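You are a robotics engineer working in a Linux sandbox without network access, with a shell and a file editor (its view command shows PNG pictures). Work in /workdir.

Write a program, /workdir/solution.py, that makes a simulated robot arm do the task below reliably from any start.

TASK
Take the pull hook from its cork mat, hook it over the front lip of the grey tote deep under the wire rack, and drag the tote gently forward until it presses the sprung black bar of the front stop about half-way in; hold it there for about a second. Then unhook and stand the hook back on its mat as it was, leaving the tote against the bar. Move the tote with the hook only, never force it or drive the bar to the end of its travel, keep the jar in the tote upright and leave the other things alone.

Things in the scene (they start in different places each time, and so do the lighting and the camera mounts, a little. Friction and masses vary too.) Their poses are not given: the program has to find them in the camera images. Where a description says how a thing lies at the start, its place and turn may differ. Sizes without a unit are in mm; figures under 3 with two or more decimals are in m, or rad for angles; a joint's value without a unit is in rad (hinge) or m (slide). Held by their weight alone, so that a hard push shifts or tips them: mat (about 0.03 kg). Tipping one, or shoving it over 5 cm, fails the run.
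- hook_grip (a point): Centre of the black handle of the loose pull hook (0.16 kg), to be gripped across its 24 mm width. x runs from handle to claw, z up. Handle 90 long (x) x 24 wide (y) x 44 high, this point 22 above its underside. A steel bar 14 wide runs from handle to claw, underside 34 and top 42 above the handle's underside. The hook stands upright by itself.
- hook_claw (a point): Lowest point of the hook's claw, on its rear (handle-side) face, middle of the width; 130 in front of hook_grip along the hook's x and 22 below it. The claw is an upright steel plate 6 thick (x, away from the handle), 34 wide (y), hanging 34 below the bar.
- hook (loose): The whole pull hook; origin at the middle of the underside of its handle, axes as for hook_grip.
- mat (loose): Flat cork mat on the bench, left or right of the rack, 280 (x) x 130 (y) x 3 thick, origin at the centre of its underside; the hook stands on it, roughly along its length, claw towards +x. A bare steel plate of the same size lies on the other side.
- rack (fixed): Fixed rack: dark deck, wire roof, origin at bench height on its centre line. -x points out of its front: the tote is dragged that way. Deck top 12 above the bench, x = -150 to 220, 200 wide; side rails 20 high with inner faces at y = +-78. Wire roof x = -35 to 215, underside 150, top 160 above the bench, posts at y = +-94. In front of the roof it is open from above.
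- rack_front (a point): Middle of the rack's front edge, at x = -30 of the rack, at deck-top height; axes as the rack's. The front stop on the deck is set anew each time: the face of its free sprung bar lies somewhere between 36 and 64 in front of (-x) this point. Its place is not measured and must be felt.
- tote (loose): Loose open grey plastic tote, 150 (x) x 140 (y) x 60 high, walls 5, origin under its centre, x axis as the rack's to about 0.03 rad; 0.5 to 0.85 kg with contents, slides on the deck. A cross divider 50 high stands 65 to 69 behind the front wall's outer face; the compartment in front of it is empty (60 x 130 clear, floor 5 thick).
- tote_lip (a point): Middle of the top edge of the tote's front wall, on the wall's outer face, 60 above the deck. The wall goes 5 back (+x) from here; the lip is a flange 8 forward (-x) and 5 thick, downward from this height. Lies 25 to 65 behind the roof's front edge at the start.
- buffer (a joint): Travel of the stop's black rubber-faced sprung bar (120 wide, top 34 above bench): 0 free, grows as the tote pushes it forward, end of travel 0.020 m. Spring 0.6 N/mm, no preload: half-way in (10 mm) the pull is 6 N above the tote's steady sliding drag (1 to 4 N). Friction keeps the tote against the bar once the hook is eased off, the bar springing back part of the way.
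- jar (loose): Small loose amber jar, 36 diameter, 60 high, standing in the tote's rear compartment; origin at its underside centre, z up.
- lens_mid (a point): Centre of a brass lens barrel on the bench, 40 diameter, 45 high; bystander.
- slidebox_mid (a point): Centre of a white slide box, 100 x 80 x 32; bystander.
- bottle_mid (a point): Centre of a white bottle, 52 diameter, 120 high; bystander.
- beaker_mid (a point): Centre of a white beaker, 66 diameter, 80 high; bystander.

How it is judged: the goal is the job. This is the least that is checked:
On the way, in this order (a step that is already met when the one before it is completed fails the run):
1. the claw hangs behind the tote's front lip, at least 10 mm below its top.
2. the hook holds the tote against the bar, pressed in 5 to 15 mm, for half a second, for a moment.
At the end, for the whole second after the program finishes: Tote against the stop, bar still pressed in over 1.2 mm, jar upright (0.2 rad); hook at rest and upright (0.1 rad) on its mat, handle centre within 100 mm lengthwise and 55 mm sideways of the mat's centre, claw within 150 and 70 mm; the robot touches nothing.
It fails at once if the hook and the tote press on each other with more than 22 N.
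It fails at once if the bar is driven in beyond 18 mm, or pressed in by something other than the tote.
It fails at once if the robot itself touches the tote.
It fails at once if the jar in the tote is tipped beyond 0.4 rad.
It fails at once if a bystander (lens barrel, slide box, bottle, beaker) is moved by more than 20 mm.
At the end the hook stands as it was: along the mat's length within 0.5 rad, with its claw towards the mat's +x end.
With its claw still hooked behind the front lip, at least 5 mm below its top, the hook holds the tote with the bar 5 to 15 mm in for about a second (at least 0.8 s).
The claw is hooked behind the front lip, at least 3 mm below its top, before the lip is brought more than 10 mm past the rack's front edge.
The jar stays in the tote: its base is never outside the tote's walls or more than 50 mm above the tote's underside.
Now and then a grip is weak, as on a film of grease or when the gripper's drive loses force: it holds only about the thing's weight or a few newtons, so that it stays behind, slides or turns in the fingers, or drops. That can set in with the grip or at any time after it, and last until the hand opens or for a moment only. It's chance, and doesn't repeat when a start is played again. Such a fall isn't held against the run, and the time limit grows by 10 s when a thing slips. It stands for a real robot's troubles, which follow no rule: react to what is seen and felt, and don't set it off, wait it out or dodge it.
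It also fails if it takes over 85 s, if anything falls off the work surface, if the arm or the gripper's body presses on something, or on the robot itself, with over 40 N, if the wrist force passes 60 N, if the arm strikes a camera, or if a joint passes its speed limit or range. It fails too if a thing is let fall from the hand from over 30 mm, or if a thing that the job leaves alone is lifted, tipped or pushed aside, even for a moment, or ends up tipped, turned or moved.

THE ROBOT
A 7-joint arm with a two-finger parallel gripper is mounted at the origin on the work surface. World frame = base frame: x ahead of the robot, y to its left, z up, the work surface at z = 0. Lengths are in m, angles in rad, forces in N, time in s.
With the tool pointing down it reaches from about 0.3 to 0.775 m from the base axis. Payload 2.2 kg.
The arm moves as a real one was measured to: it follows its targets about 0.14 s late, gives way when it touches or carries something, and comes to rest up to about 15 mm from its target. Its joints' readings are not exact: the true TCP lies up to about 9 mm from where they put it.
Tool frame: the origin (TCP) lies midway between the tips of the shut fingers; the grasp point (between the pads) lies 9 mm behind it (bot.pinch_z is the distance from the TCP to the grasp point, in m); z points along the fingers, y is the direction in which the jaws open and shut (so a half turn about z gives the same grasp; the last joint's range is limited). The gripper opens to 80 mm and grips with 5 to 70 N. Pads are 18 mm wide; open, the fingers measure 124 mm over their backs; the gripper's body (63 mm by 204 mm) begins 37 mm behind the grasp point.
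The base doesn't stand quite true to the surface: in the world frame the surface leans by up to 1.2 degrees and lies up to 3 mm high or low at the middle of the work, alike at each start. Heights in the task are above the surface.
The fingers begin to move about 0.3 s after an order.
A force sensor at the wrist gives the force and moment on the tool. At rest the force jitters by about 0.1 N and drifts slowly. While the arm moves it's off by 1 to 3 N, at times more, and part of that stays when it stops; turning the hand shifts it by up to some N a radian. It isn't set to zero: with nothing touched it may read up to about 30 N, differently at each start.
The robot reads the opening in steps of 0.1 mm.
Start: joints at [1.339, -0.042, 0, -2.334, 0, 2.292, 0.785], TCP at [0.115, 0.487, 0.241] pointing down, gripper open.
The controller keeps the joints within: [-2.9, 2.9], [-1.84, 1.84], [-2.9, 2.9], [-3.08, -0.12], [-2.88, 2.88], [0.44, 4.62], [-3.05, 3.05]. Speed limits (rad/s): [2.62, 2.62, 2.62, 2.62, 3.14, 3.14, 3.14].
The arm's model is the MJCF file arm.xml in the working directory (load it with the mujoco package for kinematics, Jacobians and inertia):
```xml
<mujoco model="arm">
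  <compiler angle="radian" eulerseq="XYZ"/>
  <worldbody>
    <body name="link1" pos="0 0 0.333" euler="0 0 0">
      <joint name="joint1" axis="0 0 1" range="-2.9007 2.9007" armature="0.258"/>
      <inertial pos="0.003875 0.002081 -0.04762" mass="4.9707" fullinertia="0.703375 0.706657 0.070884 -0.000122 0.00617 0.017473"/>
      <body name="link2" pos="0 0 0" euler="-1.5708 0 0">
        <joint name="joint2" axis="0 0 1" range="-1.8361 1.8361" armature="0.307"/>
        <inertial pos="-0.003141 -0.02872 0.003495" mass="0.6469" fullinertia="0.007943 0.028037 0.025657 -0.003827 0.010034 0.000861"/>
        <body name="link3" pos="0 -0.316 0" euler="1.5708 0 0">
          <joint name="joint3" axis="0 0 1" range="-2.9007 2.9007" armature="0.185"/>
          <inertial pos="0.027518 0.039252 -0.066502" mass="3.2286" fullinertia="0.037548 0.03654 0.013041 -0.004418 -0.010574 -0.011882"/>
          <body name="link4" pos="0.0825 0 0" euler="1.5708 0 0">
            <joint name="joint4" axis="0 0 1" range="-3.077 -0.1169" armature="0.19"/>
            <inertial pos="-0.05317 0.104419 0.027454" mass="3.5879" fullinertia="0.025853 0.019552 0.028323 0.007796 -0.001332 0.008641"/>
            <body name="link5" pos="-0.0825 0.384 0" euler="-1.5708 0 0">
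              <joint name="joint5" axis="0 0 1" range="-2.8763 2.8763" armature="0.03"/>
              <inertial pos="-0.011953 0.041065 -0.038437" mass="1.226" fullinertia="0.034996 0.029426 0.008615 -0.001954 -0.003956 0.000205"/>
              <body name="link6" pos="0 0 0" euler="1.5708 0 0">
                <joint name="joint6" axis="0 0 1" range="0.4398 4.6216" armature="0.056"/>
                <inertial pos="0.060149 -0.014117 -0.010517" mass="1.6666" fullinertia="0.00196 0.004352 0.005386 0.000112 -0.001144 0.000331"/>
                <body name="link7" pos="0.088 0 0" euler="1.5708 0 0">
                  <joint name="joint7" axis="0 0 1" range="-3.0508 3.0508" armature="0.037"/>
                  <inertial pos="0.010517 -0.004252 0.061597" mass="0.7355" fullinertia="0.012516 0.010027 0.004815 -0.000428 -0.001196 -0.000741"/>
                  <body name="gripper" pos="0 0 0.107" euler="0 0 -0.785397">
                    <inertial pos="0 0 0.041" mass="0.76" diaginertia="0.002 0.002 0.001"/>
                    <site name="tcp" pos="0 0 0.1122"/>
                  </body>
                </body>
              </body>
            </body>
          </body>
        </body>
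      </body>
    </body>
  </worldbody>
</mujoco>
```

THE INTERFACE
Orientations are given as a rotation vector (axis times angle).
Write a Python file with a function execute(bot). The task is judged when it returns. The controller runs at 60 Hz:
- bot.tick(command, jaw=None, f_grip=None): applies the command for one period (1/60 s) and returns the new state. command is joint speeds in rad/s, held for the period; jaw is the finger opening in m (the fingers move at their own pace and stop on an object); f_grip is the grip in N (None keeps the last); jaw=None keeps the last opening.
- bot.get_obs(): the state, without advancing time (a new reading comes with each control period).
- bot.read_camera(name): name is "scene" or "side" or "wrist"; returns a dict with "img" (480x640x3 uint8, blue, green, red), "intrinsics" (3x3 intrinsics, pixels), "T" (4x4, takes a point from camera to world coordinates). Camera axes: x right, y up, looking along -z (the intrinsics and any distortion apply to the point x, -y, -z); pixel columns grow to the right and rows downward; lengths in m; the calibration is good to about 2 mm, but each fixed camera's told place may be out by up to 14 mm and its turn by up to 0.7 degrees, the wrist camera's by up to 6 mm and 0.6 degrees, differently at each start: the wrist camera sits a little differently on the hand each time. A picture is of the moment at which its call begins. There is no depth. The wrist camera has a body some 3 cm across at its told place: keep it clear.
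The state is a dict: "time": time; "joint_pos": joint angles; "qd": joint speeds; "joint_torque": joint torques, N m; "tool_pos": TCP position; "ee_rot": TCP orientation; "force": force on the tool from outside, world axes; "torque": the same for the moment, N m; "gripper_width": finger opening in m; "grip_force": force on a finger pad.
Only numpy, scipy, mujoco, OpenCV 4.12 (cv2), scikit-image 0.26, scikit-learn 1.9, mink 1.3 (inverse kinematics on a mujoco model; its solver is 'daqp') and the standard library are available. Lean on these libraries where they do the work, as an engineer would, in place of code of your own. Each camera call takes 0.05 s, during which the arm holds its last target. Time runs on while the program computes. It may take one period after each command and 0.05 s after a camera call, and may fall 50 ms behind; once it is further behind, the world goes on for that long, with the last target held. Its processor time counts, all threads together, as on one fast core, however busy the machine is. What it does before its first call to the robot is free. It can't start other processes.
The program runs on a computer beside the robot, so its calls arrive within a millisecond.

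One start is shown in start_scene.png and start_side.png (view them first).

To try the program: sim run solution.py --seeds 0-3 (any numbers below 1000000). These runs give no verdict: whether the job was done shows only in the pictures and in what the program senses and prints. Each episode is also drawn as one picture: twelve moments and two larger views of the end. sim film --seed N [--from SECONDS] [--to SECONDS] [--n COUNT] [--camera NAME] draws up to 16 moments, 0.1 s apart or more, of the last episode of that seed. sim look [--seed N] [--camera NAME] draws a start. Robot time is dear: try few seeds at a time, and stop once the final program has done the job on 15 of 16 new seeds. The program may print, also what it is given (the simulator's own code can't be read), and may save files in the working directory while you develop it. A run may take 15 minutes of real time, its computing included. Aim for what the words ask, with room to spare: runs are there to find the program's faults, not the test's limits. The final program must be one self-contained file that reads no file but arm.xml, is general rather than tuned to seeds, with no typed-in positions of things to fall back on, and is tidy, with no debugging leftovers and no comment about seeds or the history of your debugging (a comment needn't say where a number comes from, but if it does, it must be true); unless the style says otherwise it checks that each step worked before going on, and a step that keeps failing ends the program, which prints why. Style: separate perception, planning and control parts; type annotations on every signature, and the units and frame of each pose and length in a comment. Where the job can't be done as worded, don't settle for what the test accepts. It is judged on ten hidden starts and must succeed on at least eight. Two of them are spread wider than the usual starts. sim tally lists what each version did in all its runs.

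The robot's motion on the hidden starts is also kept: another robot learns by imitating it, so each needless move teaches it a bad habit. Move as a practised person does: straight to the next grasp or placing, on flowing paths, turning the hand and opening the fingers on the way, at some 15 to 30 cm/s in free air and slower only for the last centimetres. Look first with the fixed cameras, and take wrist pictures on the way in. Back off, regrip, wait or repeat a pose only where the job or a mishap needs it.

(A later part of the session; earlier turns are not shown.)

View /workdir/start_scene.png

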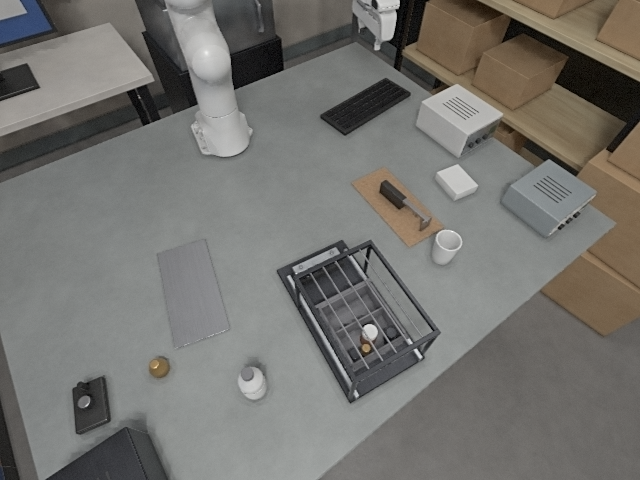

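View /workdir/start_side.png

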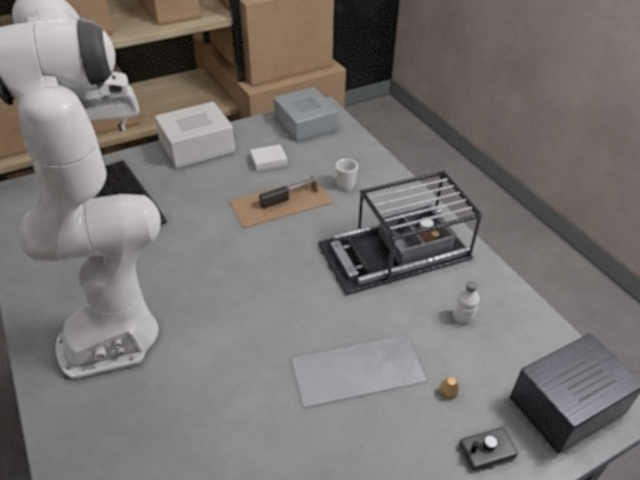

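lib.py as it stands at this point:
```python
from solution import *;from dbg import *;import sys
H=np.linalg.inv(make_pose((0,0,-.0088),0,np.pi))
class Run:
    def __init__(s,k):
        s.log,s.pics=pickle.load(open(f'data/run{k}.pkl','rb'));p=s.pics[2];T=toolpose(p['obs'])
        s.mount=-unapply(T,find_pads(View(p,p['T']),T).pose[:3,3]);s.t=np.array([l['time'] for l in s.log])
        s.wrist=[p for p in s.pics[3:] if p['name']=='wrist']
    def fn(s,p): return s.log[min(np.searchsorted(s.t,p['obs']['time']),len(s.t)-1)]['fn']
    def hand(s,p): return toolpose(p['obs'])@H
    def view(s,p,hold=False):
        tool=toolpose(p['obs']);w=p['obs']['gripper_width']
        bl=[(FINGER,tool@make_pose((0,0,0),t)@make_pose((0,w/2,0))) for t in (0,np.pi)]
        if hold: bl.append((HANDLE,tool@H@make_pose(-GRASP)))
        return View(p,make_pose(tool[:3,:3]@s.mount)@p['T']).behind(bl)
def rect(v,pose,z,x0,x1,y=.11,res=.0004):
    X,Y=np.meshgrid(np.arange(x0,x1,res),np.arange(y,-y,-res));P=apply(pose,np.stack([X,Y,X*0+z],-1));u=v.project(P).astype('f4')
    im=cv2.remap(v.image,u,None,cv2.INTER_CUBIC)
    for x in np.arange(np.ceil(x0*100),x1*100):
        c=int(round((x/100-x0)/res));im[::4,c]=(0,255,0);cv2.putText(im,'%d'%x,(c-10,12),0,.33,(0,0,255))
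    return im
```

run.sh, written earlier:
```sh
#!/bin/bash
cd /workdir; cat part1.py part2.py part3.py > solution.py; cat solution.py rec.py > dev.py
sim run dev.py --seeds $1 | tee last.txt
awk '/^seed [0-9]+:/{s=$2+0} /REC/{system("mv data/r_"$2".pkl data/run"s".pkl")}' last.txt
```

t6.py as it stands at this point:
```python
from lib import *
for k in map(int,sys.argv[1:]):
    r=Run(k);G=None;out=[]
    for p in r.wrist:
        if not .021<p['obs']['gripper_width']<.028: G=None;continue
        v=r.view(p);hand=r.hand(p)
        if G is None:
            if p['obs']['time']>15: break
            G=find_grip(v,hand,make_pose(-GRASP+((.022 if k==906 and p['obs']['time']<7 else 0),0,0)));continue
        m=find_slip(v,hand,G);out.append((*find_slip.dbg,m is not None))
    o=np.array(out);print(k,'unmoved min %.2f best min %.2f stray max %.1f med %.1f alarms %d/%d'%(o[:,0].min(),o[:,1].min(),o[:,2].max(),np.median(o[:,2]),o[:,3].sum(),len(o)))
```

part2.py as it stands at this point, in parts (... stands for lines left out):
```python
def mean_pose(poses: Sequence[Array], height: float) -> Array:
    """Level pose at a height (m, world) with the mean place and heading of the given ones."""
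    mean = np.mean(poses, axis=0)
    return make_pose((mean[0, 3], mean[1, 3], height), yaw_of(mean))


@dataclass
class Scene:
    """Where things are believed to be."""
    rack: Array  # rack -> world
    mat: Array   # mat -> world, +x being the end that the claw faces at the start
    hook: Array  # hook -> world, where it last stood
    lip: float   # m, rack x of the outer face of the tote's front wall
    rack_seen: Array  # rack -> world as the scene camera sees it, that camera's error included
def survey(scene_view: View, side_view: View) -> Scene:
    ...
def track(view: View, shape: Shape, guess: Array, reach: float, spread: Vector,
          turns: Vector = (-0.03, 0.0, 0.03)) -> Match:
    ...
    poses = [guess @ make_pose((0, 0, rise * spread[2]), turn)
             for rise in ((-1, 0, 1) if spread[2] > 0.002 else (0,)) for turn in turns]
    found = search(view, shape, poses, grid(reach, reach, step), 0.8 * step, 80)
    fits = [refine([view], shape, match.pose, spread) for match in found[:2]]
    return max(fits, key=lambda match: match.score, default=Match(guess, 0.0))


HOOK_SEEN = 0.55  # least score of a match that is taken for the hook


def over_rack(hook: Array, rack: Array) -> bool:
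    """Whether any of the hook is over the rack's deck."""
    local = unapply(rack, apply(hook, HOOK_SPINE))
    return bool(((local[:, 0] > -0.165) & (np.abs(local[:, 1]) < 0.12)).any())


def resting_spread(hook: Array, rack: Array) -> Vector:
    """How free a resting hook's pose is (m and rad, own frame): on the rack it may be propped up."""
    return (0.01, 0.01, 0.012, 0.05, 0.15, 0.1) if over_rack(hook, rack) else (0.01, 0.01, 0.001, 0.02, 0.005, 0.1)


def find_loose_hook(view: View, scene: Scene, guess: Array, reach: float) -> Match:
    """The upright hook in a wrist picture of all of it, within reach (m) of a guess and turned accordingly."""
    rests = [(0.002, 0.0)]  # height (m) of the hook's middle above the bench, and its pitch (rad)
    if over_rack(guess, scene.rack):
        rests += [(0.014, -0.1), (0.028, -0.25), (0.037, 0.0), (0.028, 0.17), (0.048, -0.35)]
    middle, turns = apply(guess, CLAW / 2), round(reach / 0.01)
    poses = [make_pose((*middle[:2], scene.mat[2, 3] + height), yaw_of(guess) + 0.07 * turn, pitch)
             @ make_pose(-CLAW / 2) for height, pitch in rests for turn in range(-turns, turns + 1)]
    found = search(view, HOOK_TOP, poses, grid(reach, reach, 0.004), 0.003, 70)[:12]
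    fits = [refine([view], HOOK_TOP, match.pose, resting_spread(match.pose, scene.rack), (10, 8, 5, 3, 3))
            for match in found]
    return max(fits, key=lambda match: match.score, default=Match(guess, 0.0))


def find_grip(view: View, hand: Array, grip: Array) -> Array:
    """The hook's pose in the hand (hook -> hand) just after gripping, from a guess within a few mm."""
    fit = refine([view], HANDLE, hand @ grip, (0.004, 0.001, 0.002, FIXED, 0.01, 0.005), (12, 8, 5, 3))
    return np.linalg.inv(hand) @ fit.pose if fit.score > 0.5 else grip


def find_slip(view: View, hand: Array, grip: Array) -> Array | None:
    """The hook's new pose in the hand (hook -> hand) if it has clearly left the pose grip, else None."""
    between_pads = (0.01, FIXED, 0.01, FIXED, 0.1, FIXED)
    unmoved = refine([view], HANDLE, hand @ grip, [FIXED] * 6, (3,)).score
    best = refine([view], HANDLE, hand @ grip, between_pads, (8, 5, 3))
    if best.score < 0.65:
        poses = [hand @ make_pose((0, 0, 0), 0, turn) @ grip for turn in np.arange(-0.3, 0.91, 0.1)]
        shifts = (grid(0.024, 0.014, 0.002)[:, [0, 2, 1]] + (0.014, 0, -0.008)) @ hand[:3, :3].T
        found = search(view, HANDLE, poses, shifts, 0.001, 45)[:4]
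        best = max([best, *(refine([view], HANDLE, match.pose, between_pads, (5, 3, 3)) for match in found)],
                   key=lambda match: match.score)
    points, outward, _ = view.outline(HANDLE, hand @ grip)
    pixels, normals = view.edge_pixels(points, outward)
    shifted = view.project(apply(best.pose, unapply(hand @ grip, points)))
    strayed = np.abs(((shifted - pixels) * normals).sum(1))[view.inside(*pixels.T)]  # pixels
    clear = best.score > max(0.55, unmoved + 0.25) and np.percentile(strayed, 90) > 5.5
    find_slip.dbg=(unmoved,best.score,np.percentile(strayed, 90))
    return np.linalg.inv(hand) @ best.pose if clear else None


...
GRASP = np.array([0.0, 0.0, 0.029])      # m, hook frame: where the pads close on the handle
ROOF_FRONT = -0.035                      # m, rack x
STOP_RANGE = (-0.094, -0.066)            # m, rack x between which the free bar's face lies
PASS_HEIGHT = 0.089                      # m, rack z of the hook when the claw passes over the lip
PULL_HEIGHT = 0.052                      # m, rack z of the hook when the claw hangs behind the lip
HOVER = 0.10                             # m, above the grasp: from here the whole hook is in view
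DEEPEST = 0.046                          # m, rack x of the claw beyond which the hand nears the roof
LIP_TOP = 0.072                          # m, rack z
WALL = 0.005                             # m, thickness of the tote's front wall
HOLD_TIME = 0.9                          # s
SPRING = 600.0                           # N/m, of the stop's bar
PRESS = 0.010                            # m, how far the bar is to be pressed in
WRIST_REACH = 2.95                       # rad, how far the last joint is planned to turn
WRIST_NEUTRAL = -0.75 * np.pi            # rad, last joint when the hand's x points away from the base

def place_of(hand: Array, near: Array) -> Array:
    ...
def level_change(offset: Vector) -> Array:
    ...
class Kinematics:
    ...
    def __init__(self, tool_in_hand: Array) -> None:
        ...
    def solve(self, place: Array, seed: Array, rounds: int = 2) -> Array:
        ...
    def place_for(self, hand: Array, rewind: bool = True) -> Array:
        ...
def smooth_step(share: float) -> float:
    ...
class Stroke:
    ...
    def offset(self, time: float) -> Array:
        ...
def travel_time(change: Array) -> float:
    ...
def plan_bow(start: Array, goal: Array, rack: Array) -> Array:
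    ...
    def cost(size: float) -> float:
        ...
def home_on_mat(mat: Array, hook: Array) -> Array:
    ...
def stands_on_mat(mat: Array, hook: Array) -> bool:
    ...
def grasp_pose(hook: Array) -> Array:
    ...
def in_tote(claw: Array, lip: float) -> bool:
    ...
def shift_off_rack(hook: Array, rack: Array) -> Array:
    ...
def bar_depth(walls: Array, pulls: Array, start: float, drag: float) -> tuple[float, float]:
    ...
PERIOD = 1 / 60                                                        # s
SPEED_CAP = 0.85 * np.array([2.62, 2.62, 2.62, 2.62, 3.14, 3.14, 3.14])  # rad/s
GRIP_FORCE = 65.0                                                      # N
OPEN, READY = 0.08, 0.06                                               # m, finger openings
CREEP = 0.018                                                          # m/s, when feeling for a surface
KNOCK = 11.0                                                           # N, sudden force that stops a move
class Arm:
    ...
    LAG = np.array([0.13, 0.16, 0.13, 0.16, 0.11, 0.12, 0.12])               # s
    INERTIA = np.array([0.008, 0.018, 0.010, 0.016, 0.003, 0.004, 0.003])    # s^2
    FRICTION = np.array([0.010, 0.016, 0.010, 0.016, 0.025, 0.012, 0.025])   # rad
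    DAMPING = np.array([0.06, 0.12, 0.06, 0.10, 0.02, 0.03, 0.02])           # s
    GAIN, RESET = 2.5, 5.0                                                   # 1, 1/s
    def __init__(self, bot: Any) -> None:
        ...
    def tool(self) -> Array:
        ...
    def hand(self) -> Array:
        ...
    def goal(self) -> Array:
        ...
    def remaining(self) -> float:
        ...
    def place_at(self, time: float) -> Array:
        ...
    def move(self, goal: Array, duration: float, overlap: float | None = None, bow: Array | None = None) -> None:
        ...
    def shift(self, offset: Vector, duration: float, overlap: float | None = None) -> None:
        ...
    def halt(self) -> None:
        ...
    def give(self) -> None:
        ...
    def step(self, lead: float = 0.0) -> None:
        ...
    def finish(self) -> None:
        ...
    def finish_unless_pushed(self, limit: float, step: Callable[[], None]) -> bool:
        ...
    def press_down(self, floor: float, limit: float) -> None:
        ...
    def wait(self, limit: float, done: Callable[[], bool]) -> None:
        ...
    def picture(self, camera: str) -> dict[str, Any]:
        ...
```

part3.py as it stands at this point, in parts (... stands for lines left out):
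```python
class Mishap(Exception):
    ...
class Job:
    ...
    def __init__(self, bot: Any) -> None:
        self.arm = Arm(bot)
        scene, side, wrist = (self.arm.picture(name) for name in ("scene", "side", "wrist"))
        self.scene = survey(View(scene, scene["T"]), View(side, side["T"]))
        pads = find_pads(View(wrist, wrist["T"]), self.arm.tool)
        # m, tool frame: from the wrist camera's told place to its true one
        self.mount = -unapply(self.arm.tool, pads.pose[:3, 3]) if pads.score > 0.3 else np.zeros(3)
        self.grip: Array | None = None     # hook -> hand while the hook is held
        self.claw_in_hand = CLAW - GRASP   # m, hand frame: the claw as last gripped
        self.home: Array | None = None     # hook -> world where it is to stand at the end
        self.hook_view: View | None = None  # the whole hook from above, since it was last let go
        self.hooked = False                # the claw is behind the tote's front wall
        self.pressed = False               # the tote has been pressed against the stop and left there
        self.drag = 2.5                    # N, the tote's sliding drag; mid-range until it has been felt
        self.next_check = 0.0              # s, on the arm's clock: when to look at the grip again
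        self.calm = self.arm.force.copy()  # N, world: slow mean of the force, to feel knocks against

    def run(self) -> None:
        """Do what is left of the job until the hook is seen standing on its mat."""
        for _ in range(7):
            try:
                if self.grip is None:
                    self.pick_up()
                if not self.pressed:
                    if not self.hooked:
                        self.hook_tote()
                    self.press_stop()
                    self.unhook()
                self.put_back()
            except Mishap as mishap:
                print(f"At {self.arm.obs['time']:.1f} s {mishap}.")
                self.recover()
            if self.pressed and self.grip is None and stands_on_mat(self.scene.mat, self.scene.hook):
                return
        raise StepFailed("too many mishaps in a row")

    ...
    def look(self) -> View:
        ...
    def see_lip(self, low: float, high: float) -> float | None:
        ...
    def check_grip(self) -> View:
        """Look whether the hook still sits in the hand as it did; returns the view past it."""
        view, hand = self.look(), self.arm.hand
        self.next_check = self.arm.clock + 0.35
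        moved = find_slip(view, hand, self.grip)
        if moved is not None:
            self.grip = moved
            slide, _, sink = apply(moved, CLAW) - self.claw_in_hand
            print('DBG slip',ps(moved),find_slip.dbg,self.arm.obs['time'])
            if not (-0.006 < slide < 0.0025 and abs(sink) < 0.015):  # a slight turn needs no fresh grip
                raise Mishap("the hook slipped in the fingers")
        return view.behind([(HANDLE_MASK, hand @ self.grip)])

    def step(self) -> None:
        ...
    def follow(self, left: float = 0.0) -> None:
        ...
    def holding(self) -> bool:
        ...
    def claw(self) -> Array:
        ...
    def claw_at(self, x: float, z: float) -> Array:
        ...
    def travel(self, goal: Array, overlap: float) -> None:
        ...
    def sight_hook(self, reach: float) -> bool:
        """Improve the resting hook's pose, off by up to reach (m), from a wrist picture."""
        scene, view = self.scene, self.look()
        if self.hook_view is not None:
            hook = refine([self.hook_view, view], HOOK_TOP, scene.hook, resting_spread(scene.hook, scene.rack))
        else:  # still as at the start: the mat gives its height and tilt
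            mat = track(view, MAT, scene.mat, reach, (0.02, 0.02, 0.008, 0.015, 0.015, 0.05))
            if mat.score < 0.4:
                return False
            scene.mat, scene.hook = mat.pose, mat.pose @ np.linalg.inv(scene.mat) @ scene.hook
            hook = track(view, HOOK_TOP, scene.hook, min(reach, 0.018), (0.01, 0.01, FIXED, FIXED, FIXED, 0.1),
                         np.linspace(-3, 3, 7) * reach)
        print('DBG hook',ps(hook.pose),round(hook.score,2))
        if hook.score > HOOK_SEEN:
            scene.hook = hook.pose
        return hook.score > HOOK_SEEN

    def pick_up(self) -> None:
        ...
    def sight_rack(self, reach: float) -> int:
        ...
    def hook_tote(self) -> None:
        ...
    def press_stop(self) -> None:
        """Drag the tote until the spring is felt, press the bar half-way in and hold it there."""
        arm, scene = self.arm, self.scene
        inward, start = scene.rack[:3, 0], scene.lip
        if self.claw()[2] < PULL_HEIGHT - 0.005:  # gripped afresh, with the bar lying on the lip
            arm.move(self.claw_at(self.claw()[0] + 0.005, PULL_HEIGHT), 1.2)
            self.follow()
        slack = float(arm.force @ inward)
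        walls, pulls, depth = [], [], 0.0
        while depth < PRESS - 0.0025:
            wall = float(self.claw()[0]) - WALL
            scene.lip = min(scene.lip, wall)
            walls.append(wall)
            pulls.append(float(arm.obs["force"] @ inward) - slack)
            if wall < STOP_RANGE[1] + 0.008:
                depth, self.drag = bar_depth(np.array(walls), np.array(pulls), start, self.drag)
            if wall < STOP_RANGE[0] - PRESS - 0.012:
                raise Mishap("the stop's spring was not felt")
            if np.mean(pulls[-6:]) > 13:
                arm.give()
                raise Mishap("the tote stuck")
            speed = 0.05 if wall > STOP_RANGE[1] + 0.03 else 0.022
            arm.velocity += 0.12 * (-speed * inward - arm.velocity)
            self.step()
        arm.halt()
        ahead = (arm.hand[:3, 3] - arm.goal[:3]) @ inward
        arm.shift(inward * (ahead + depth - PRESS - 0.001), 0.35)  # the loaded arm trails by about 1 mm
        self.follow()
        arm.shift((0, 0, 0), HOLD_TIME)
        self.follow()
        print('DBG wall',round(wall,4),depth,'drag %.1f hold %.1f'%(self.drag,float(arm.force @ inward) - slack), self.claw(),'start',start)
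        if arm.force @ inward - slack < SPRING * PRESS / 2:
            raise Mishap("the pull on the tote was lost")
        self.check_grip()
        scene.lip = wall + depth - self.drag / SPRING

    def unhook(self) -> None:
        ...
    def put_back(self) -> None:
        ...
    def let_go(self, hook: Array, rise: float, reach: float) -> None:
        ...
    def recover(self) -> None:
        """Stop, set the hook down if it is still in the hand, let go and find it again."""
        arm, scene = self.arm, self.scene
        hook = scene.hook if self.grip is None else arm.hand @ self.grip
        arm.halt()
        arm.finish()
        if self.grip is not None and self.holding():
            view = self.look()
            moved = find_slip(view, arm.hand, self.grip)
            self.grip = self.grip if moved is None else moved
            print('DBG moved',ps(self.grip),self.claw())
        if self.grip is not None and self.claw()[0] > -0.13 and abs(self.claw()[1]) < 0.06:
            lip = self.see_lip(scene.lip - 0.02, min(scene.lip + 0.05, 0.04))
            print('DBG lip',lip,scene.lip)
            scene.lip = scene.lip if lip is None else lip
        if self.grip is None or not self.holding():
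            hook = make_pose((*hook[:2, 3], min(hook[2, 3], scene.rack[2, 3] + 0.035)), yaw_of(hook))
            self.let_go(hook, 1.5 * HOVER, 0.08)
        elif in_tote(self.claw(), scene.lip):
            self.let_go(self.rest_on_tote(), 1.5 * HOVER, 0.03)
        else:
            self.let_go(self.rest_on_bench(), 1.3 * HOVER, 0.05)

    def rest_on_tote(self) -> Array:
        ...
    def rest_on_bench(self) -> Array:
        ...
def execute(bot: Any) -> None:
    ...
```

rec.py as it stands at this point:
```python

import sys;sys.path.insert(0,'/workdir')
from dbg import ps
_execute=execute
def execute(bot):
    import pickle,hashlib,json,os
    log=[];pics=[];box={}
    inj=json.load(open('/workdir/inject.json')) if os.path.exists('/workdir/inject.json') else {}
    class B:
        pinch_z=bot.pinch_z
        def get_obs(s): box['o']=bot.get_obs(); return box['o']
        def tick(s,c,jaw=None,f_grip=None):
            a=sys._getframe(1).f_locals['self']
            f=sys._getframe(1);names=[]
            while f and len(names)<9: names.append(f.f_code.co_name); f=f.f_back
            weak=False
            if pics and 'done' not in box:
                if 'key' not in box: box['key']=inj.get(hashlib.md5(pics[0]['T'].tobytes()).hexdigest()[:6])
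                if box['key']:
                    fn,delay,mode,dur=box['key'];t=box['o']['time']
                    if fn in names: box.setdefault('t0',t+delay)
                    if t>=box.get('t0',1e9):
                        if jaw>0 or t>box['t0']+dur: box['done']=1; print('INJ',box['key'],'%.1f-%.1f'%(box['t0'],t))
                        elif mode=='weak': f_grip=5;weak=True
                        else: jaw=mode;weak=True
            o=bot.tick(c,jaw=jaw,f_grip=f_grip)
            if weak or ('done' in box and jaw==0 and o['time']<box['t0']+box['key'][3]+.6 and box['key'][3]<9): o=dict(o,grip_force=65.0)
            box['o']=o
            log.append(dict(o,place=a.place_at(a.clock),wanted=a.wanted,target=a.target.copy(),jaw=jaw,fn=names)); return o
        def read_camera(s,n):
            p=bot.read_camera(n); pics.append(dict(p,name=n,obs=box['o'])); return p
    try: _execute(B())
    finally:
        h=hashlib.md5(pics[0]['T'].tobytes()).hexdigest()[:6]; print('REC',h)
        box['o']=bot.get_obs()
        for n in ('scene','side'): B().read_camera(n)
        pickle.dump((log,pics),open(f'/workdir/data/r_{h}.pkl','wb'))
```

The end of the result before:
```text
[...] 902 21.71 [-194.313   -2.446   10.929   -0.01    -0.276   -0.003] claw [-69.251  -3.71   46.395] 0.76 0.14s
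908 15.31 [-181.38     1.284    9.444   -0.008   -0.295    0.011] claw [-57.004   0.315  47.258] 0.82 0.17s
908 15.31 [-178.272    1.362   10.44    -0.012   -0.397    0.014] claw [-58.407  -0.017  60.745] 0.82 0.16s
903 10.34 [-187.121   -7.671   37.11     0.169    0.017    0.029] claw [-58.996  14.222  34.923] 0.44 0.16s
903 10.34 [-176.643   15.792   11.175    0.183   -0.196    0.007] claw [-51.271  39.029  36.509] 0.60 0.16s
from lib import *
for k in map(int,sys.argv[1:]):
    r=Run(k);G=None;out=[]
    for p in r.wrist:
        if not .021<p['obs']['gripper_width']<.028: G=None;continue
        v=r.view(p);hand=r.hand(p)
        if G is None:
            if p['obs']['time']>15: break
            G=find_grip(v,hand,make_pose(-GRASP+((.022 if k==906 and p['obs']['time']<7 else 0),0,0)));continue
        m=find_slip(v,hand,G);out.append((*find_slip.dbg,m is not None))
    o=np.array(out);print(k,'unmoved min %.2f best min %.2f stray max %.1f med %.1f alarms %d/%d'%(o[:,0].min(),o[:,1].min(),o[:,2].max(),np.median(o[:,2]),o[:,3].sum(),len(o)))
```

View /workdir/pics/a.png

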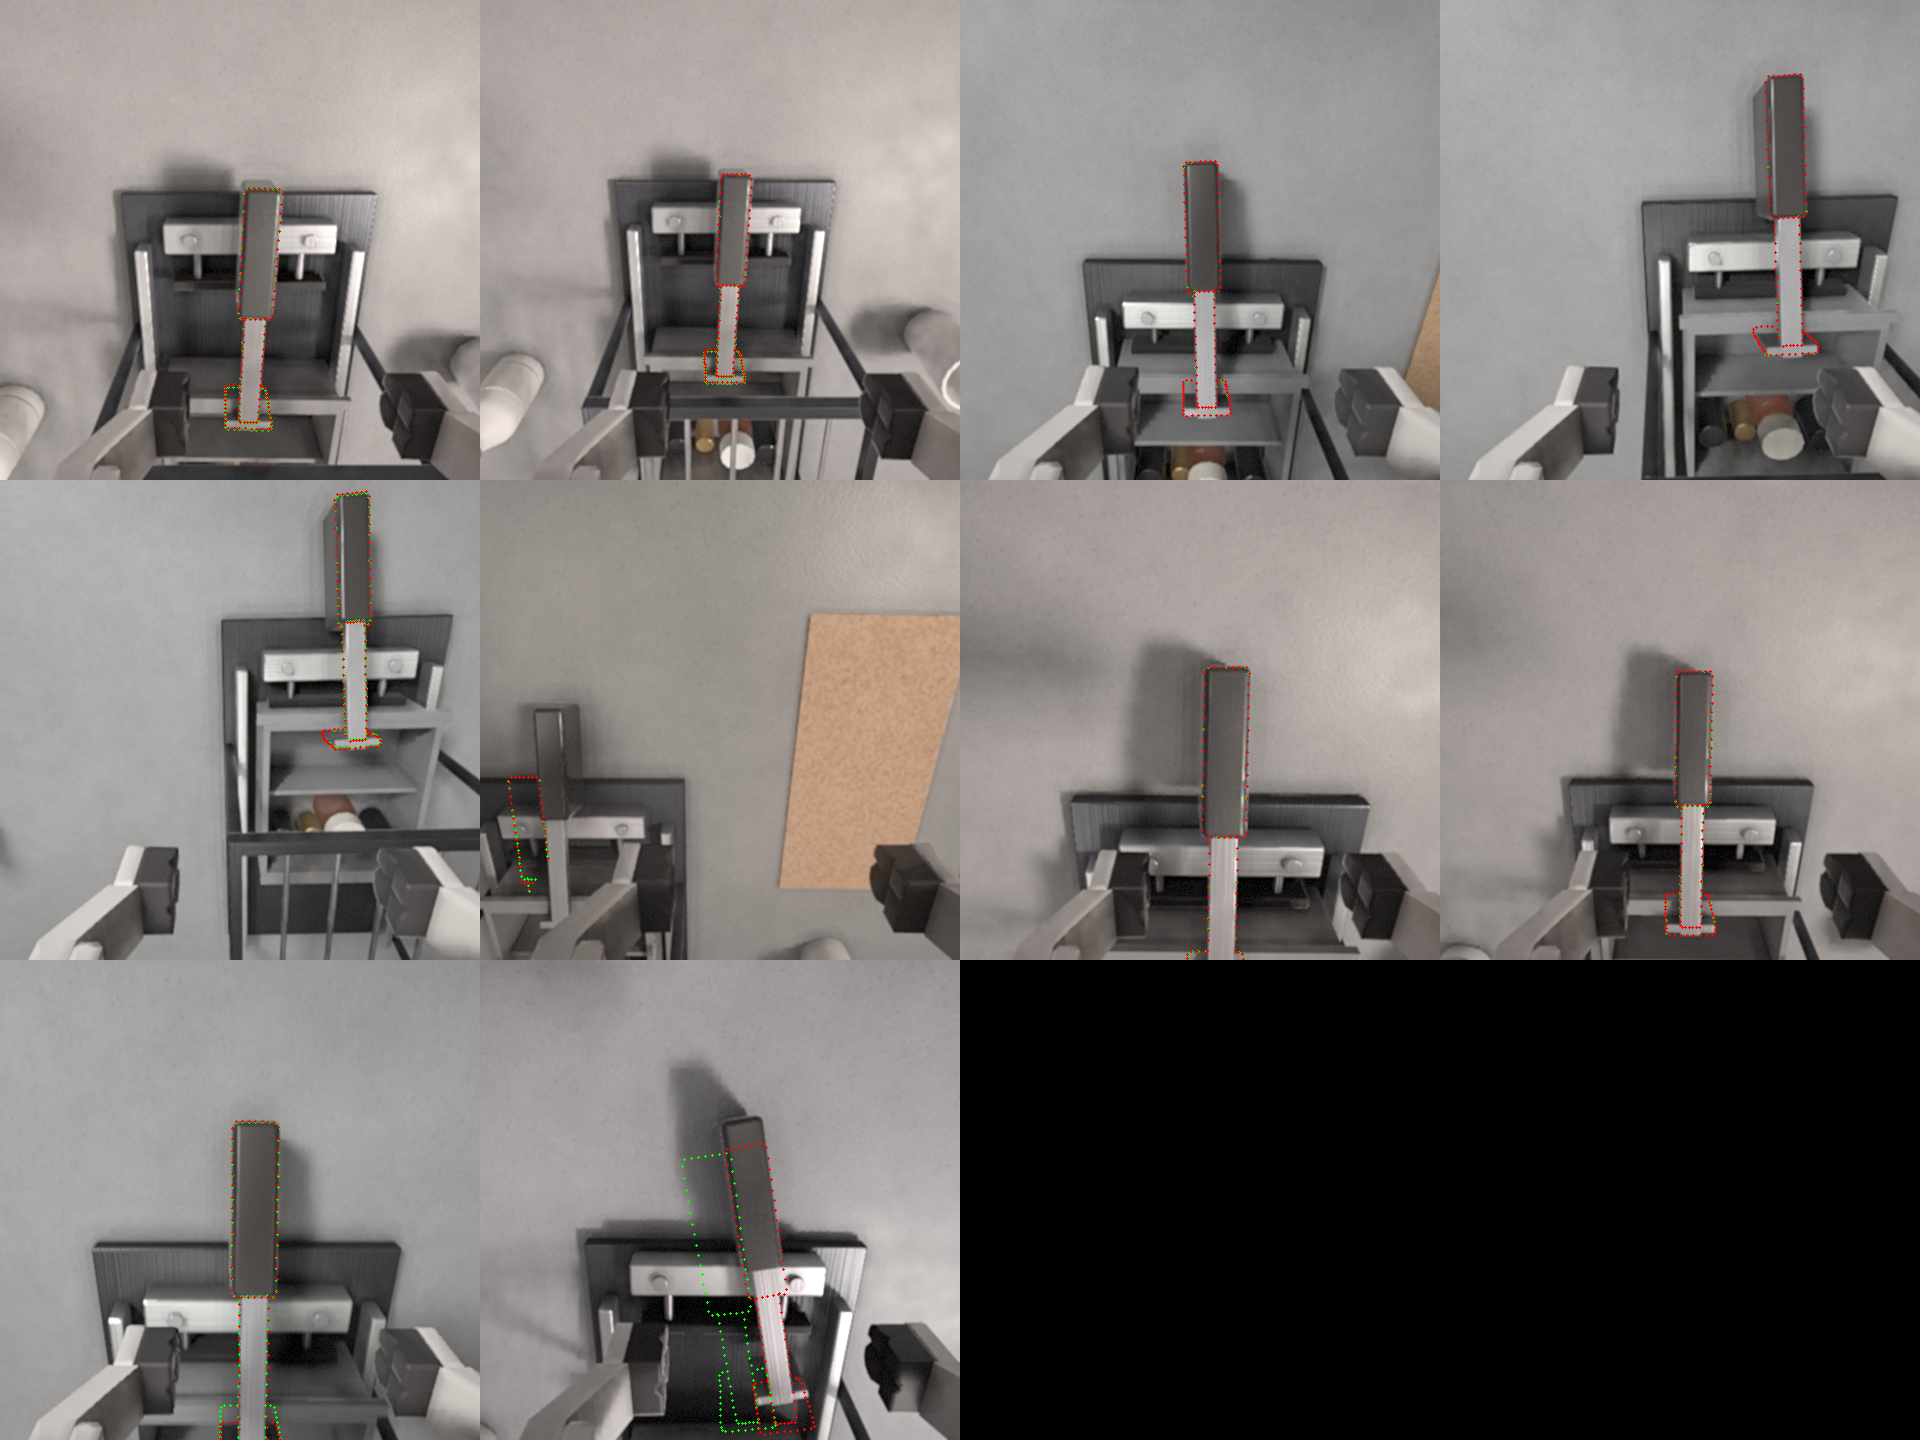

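```bash
cd /workdir && python t6.py 0 3 4 5 6 7 10 905 919 2>&1 | tail -12; ls data | tr '\n' ' '
```

```text
0 unmoved min 0.68 best min 0.75 stray max 4.8 med 0.9 alarms 0/39
3 unmoved min 0.67 best min 0.81 stray max 2.5 med 1.1 alarms 0/8
4 unmoved min 0.11 best min 0.71 stray max 4.5 med 3.8 alarms 0/33
5 unmoved min 0.28 best min 0.68 stray max 7.0 med 5.6 alarms 18/35
6 unmoved min 0.29 best min 0.68 stray max 66.8 med 1.5 alarms 2/41
7 unmoved min 0.50 best min 0.63 stray max 3.2 med 0.6 alarms 0/36
10 unmoved min 0.50 best min 0.75 stray max 4.6 med 1.1 alarms 0/36
905 unmoved min 0.28 best min 0.68 stray max 7.0 med 5.6 alarms 18/35
919 unmoved min 0.02 best min 0.25 stray max 96.7 med 2.3 alarms 1/23
p1.pkl run0.pkl run1.pkl run10.pkl run2.pkl run3.pkl run4.pkl run5.pkl run6.pkl run7.pkl run8.pkl run9.pkl run901.pkl run902.pkl run903.pkl run904.pkl run905.pkl run906.pkl run908.pkl run909.pkl run912.pkl run918.pkl run919.pkl start0.pkl start1.pkl start10.pkl start11.pkl start2.pkl start3.pkl start4.pkl start5.pkl start6.pkl start7.pkl start8.pkl start9.pkl
```

```bash
cd /workdir && sed -i 's/^    o=np.array(out);/    o=np.array(out);print(o[:,:3].T.round(2)) if k in (6,919) else 0;/' t6.py && python t6.py 6 919
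```

```text
[[ 0.35  0.29  0.7   0.81  0.73  0.78  0.73  0.7   0.74  0.73  0.73  0.74  0.72  0.74  0.7   0.39  0.3   0.65  0.7   0.74  0.72  0.73  0.75  0.74  0.75  0.76  0.75  0.75  0.76  0.73  0.76  0.73
   0.69  0.71  0.75  0.72  0.78  0.69  0.82  0.86  0.78]
 [ 0.86  0.89  0.82  0.95  0.93  0.92  0.96  0.84  0.92  0.95  0.9   0.95  0.95  0.84  0.77  0.84  0.68  0.76  0.79  0.94  0.89  0.92  0.89  0.97  0.92  0.95  0.93  0.92  0.92  0.93  0.93  0.92
   0.84  0.87  0.86  0.88  0.94  0.94  0.96  0.97  0.85]
 [66.82 66.68  1.26  1.22  1.8   1.56  1.5   1.75  1.48  1.51  1.54  1.44  1.58  1.94  1.97  2.11  2.6   3.86  2.97  1.27  1.41  1.56  1.58  1.46  1.42  1.37  1.48  1.42  1.49  1.37  1.41  1.6
   1.61  1.5   1.69  1.81  1.56  1.77  1.2   0.8   1.33]]
6 unmoved min 0.29 best min 0.68 stray max 66.8 med 1.5 alarms 2/41
[[ 0.81  0.84  0.85  0.89  0.89  0.88  0.89  0.65  0.73  0.71  0.65  0.72  0.69  0.79  0.81  0.77  0.14  0.05  0.04  0.03  0.03  0.02  0.04]
 [ 0.93  0.98  0.96  0.99  0.96  0.92  0.77  0.77  0.85  0.74  0.69  0.73  0.79  0.82  0.9   0.94  0.58  0.52  0.53  0.25  0.46  0.51  0.52]
 [ 0.54  1.2   0.72  0.7   0.57  0.9   2.11  2.31  2.63  3.84  4.11  2.51  1.28  1.38  1.24  0.95 96.24 46.52 39.41 46.03 47.3  40.61 96.69]]
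919 unmoved min 0.02 best min 0.25 stray max 96.7 med 2.3 alarms 1/23
```

```bash
cd /workdir && cat > t11.py <<'E'
from lib import *
r=Run(6);A=[];G=None
for p in [p for p in r.wrist if .021<p['obs']['gripper_width']<.028][:6]:
    v=r.view(p);hand=r.hand(p)
    if G is None: G=find_grip(v,hand,make_pose(-GRASP))
    m=find_slip(v,hand,G);print(p['obs']['time'],r.fn(p)[:5],ps(G),None if m is None else ps(m))
    A.append(draw(v,[(HANDLE,hand@G)]+([] if m is None else [(HANDLE,hand@m)]),zoom=1))
tile(A,3,'pics/a.png')
E
python t11.py
```

View /workdir/pics/a.png

```text
5.4667 ['step', 'picture', 'look', 'pick_up', 'run'] [ -0.  -0. -29.   0.   0.   0.] [ 23.908  -0.    -28.219   0.     -0.084  -0.   ]
5.8 ['step', 'picture', 'look', 'check_grip', 'step'] [ -0.  -0. -29.   0.   0.   0.] [ 23.55   -0.    -30.121   0.     -0.022  -0.   ]
6.0167 ['step', 'picture', 'look', 'recover', 'run'] [ -0.  -0. -29.   0.   0.   0.] [ 23.485  -0.    -30.173   0.     -0.02   -0.   ]
10.8833 ['step', 'picture', 'look', 'pick_up', 'run'] [ -0.  -0. -29.   0.   0.   0.] None
11.2 ['step', 'picture', 'look', 'check_grip', 'step'] [ -0.  -0. -29.   0.   0.   0.] None
11.5667 ['step', 'picture', 'look', 'check_grip', 'step'] [ -0.  -0. -29.   0.   0.   0.] None
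```

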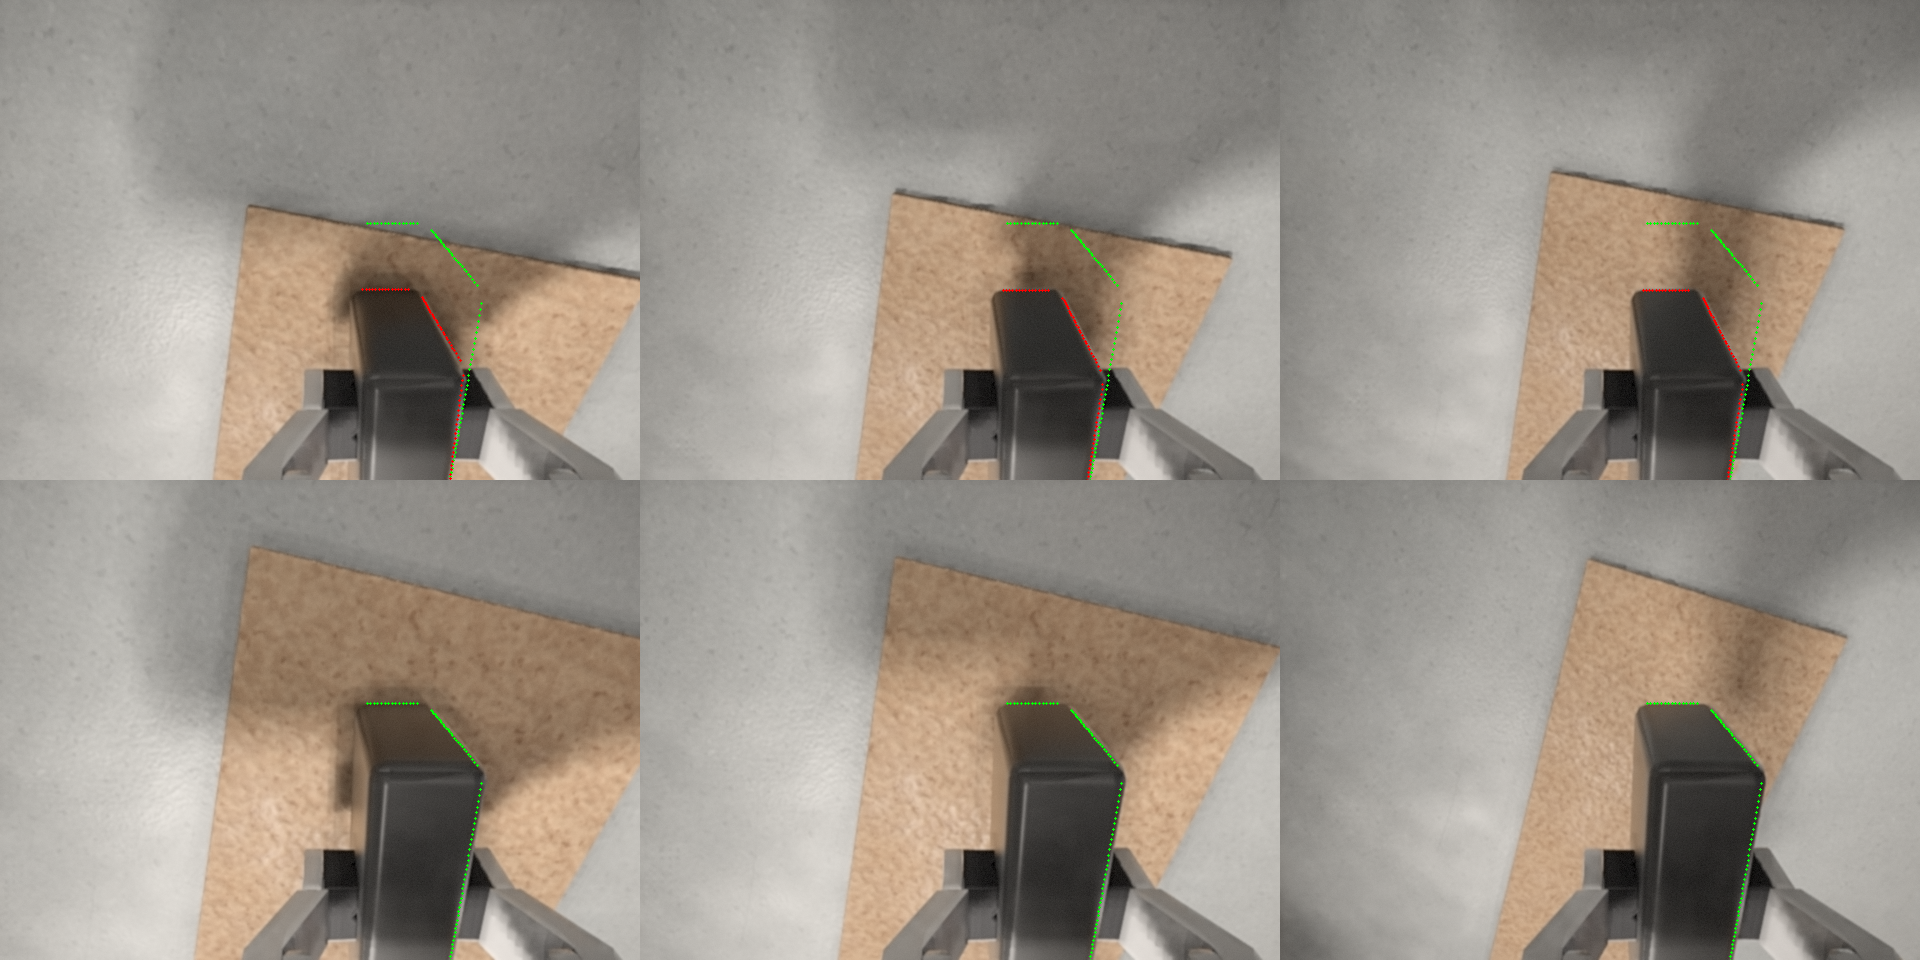

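```bash
cd /workdir && python - <<'E'
import re
p=open('part2.py').read()
a=p.index('def find_loose_hook');b=p.index('def find_grip')
p=p[:a]+'''def fit_resting_hook(view: View, rack: Array, poses: Sequence[Array], shifts: Array) -> Match:
    """The best fit of the resting hook among poses and their shifts (m, world), other than to a rail."""
    def on_rail(match: Match) -> bool:
        across = np.abs(unapply(rack, apply(match.pose, HOOK_SPINE[3:]))[:, 1])
        return over_rack(match.pose, rack) and bool(((across > 0.06) & (across < 0.1)).all())

    found = [match for match in search(view, HOOK_TOP, poses, shifts, 0.003, 70) if not on_rail(match)]
    fits = [refine([view], HOOK_TOP, match.pose, resting_spread(match.pose, rack), (10, 8, 5, 3, 3))
            for match in found[:12]]
    return max((fit for fit in fits if not on_rail(fit)), key=lambda fit: fit.score, default=Match(poses[0], 0.0))


def find_loose_hook(view: View, scene: Scene, guess: Array, reach: float) -> Match:
    """The upright hook in a wrist picture of all of it, within reach (m) of a guess and turned accordingly."""
    claw = unapply(scene.rack, apply(guess, CLAW))
    if claw[0] > scene.lip - 0.03 and abs(claw[1]) < 0.05:  # most likely its bar lies on the tote's lip
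        poses = [scene.rack @ make_pose((scene.lip - 0.008, 0, LIP_TOP), yaw, pitch) @ make_pose((-along, 0, -0.034))
                 for yaw in np.linspace(-0.14, 0.14, 5) for pitch in np.linspace(0, -0.4, 5) for along in (0.08, 0.11)]
        found = fit_resting_hook(view, scene.rack, poses, grid(0.02, 0.032, 0.004, yaw_of(scene.rack)))
        if found.score > HOOK_SEEN + 0.05:
            return found
    rests = [(0.002, 0.0)]  # height (m) of the hook's middle above the bench, and its pitch (rad)
    if over_rack(guess, scene.rack):
        rests += [(0.014, -0.1), (0.028, -0.25), (0.037, 0.0), (0.028, 0.17), (0.048, -0.35)]
    middle, turns = apply(guess, CLAW / 2), round(reach / 0.01)
    poses = [make_pose((*middle[:2], scene.mat[2, 3] + height), yaw_of(guess) + 0.07 * turn, pitch)
             @ make_pose(-CLAW / 2) for height, pitch in rests for turn in range(-turns, turns + 1)]
    return fit_resting_hook(view, scene.rack, poses, grid(reach, reach, 0.004))


'''+p[b:]
p=p.replace('''def find_slip(view: View, hand: Array, grip: Array) -> Array | None:
    """The hook's new pose in the hand (hook -> hand) if it has clearly left the pose grip, else None."""''','''def follow_grip(view: View, hand: Array, grip: Array) -> Array | None:
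    """The hook's pose in the hand (hook -> hand): grip unless it has clearly left that, None if not seen."""''')
p=p.replace('''    points, outward, _ = view.outline(HANDLE, hand @ grip)
''','''    if unmoved < 0.2 and best.score < 0.6:
        return None
    points, outward, _ = view.outline(HANDLE, hand @ grip)
''')
p=p.replace("    find_slip.dbg=(unmoved,best.score,np.percentile(strayed, 90))\n","").replace("best.pose if clear else None","best.pose if clear else grip")
p=p.replace("LIP_TOP = 0.072                          # m, rack z\n","")
p=p.replace("HOOK_SEEN = 0.55  # least score of a match that is taken for the hook\n","HOOK_SEEN = 0.55  # least score of a match that is taken for the hook\nLIP_TOP = 0.072   # m, rack z of the top of the tote's lip\n")
p=p.replace('''    rack: Array  # rack -> world
    mat: Array   # mat -> world, +x being the end that the claw faces at the start
    hook: Array  # hook -> world, where it last stood
    lip: float   # m, rack x of the outer face of the tote's front wall
''','''    rack: Array       # rack -> world
    mat: Array        # mat -> world, +x being the end that the claw faces at the start
    hook: Array       # hook -> world, where it last stood
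    lip: float        # m, rack x of the outer face of the tote's front wall
''')
open('part2.py','w').write(p)
q=open('part3.py').read()
q=''.join(l for l in q.splitlines(True) if "print('DBG" not in l)
q=q.replace('''        moved = find_slip(view, hand, self.grip)
        if moved is not None:
            self.grip = moved
            slide, _, sink = apply(moved, CLAW) - self.claw_in_hand
            if not (-0.006 < slide < 0.0025 and abs(sink) < 0.015):  # a slight turn needs no fresh grip
                raise Mishap("the hook slipped in the fingers")
''','''        held = follow_grip(view, hand, self.grip)
        if held is None:
            raise Mishap("the hook was no longer to be seen in the fingers")
        self.grip = held
        slide, _, sink = apply(held, CLAW) - self.claw_in_hand
        if not (-0.006 < slide < 0.0025 and abs(sink) < 0.015):  # a slight turn needs no fresh grip
            raise Mishap("the hook slipped in the fingers")
''')
q=q.replace('''        if self.grip is not None and self.holding():
            view = self.look()
            moved = find_slip(view, arm.hand, self.grip)
            self.grip = self.grip if moved is None else moved
''','''        held = None
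        if self.grip is not None and self.holding():
            view = self.look()
            held = follow_grip(view, arm.hand, self.grip)
            self.grip = self.grip if held is None else held
''')
q=q.replace("        elif in_tote(self.claw(), scene.lip):","        elif in_tote(self.claw(), scene.lip) or (self.hooked and held is None):")
q=q.replace("        if self.claw()[2] < PULL_HEIGHT - 0.005:  # gripped afresh, with the bar lying on the lip\n","        if self.claw()[2] < PULL_HEIGHT - 0.005 or pitch_of(arm.hand @ self.grip) < -0.08:  # as it lay on the lip\n")
q=q.replace('''        self.grip: Array | None = None     # hook -> hand while the hook is held
        self.claw_in_hand = CLAW - GRASP   # m, hand frame: the claw as last gripped
        self.home: Array | None = None     # hook -> world where it is to stand at the end
        self.hook_view: View | None = None  # the whole hook from above, since it was last let go
        self.hooked = False                # the claw is behind the tote's front wall
        self.pressed = False               # the tote has been pressed against the stop and left there
        self.drag = 2.5                    # N, the tote's sliding drag; mid-range until it has been felt
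        self.next_check = 0.0              # s, on the arm's clock: when to look at the grip again
        self.calm = self.arm.force.copy()  # N''','''        self.grip: Array | None = None      # hook -> hand while the hook is held
        self.claw_in_hand = CLAW - GRASP    # m, hand frame: the claw as last gripped
        self.home: Array | None = None      # hook -> world where it is to stand at the end
        self.hook_view: View | None = None  # the whole hook from above, since it was last let go
        self.hooked = False                 # the claw is behind the tote's front wall
        self.pressed = False                # the tote has been pressed against the stop and left there
        self.drag = 2.5                     # N, the tote's sliding drag; mid-range until it has been felt
        self.next_check = 0.0               # s, on the arm's clock: when to look at the grip again
        self.calm = self.arm.force.copy()   # N''')
q=q.replace('''        if arm.force @ inward - slack < SPRING * PRESS / 2:
            raise Mishap("the pull on the tote was lost")
        self.check_grip()
''','''        pull = float(arm.force @ inward) - slack
        if pull < SPRING * PRESS / 2:
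            raise Mishap("the pull on the tote was lost")
        self.check_grip()
        print(f"Held the tote against the bar with {pull:.1f} N; its sliding drag was {self.drag:.1f} N.")
''')
q=q.replace('''stands_on_mat(self.scene.mat, self.scene.hook):
                return
''','''stands_on_mat(self.scene.mat, self.scene.hook):
                print("Done: the hook stands on its mat again.")
                return
''')
open('part3.py','w').write(q)
r=open('rec.py').read()
r=r.replace("_execute=execute\n",'''_execute=execute
_fl=find_loose_hook
def find_loose_hook(v,s,g,r):
    m=_fl(v,s,g,r);print('DBG loose %.2f rack'%m.score,ps(np.linalg.inv(s.rack)@m.pose),'mat',ps(np.linalg.inv(s.mat)@m.pose)[[0,1,3]],'lip %.3f'%s.lip);return m
_fg=find_grip
def find_grip(v,h,g):
    m=_fg(v,h,g);print('DBG grip',ps(m));return m
_ff=follow_grip
def follow_grip(v,h,g):
    m=_ff(v,h,g)
    if m is not g: print('DBG slip',None if m is None else ps(m))
    return m
_sl=Job.see_lip
def _see(s,a,b):
    l=_sl(s,a,b);print('DBG lip',l,s.scene.lip);return l
Job.see_lip=_see
''')
open('rec.py','w').write(r)
E
echo '{"9eb819":["press_stop",0.3,0.03,0.3],"bbda2e":["press_stop",2.0,0.0242,99],"b8a17a":["unhook",0.7,0.03,0.3]}' > inject.json; ./run.sh 2,8,9 | grep -v drawn
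```

```text
seed 2: ran (24.77 s, 0.73 s of it while the program computed)
  peaks (forces smoothed over 0.04 s; joint_speed as a share of its limit): {'wrist_N': 9.44, 'joint_speed': 0.75}
  printed:
    DBG grip [ -0.582  -0.35  -28.617   0.001   0.002   0.   ]
    INJ ['press_stop', 0.3, 0.03, 0.3] 7.8-8.1
    At 8.2 s the hook fell out of the fingers.
    DBG lip 0.0017789166718233573 -0.004221083328176719
    DBG loose 0.66 rack [-117.222    5.139   26.53    -0.036   -0.111    0.01 ] mat [ 102.285 -334.004   -0.057] lip 0.002
    DBG grip [  0.643   1.256 -27.286  -0.001  -0.095   0.   ]
    Held the tote against the bar with 7.9 N; its sliding drag was 3.0 N.
    DBG lip -0.08304788924991052 -0.08304788924991051
    DBG loose 0.93 rack [-285.248  339.579    1.571   -0.101    0.      -0.001] mat [-58.509   3.926  -0.122] lip -0.083
    Done: the hook stands on its mat again.
    REC 9eb819
seed 8: ran (35.51 s, 0.78 s of it while the program computed)
  peaks (forces smoothed over 0.04 s; joint_speed as a share of its limit): {'wrist_N': 15.13, 'joint_speed': 0.81}
  printed:
    DBG grip [  0.508   0.695 -30.189  -0.003   0.002  -0.   ]
    At 6.4 s the grip went weak.
    DBG lip -0.0009999999999998697 -0.0019999999999999254
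    DBG loose 0.78 rack [-104.435    1.585   29.474   -0.004   -0.094    0.014] mat [  36.924 -268.764    0.04 ] lip -0.001
    DBG grip [ -0.393   1.169 -27.485  -0.002  -0.088   0.   ]
    Held the tote against the bar with 8.6 N; its sliding drag was 3.3 N.
    INJ ['unhook', 0.7, 0.03, 0.3] 20.0-20.3
    At 20.4 s the hook fell out of the fingers.
    DBG lip -0.07649109343795125 -0.07849109343795117
    DBG loose 0.75 rack [-179.202    1.196    8.033   -0.01    -0.3      0.004] mat [ -37.703 -272.434    0.034] lip -0.076
    DBG grip [ 10.082   1.019 -26.176  -0.001  -0.29    0.   ]
    Held the tote against the bar with 10.0 N; its sliding drag was 3.3 N.
    DBG lip -0.07635769542059162 -0.07635769542059151
    DBG slip [  5.432   1.02  -28.027  -0.001  -0.246   0.   ]
    DBG loose 0.96 rack [-208.081  293.869    1.08    -0.002   -0.001    0.002] mat [-79.251  18.696   0.042] lip -0.076
    Done: the hook stands on its mat again.
    REC b8a17a
seed 9: stopped at 37.48 s: the program stopped with an error, or used up its computing time (37.48 s, 0.66 s of it while the program computed)
  peaks (forces smoothed over 0.04 s; joint_speed as a share of its limit): {'wrist_N': 26.95, 'joint_speed': 0.82}
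  printed:
    Traceback (most recent call last):
      File "/workdir/dev.py", line 1232, in execute
        pickle.dump((log,pics),open(f'/workdir/data/r_{h}.pkl','wb'))
        ~~~~~~~~~~~^^^^^^^^^^^^^^^^^^^^^^^^^^^^^^^^^^^^^^^^^^^^^^^^^^
    OSError: [Errno 27] File too large
    DBG grip [  0.676  -0.253 -28.978  -0.001   0.005  -0.   ]
    DBG slip None
    At 9.9 s the hook was no longer to be seen in the fingers.
    DBG slip None
    DBG lip -0.06359838668354342 -0.07159838668354344
    INJ ['press_stop', 2.0, 0.0242, 99] 9.4-13.5
    DBG loose 0.74 rack [-178.714    1.447   10.876   -0.      -0.276    0.014] mat [ -14.924 -264.728    0.013] lip -0.064
    DBG grip [  7.953   0.    -28.056   0.     -0.288   0.   ]
    DBG slip [ 10.731  -0.    -21.513   0.     -0.382  -0.   ]
    At 17.6 s the hook slipped in the fingers.
    DBG lip -0.06359838668354342 -0.06359838668354342
    DBG loose 0.75 rack [-171.396    2.911    9.273   -0.007   -0.283    0.019] mat [  -7.623 -263.168    0.007] lip -0.064
    DBG grip [  7.834   0.673 -27.114  -0.001  -0.271   0.   ]
    DBG slip [ 11.971   0.673 -25.411  -0.001  -0.379   0.   ]
    At 22.9 s the hook slipped in the fingers.
    DBG lip -0.06559838668354341 -0.06359838668354342
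    DBG loose 0.72 rack [-173.132    2.812   12.049   -0.      -0.255    0.01 ] mat [  -9.363 -263.288    0.013] lip -0.066
    DBG grip [  7.377   0.623 -27.271  -0.001  -0.27    0.   ]
    Held the tote against the bar with 8.8 N; its sliding drag was 3.0 N.
    DBG lip -0.08104195650580201 -0.08104195650580195
    DBG loose 0.91 rack [-196.623  242.323    1.98     0.281   -0.001    0.   ] mat [-36.021 -24.119   0.295] lip -0.081
    Done: the hook stands on its mat again.
    REC bbda2e
3 run
```

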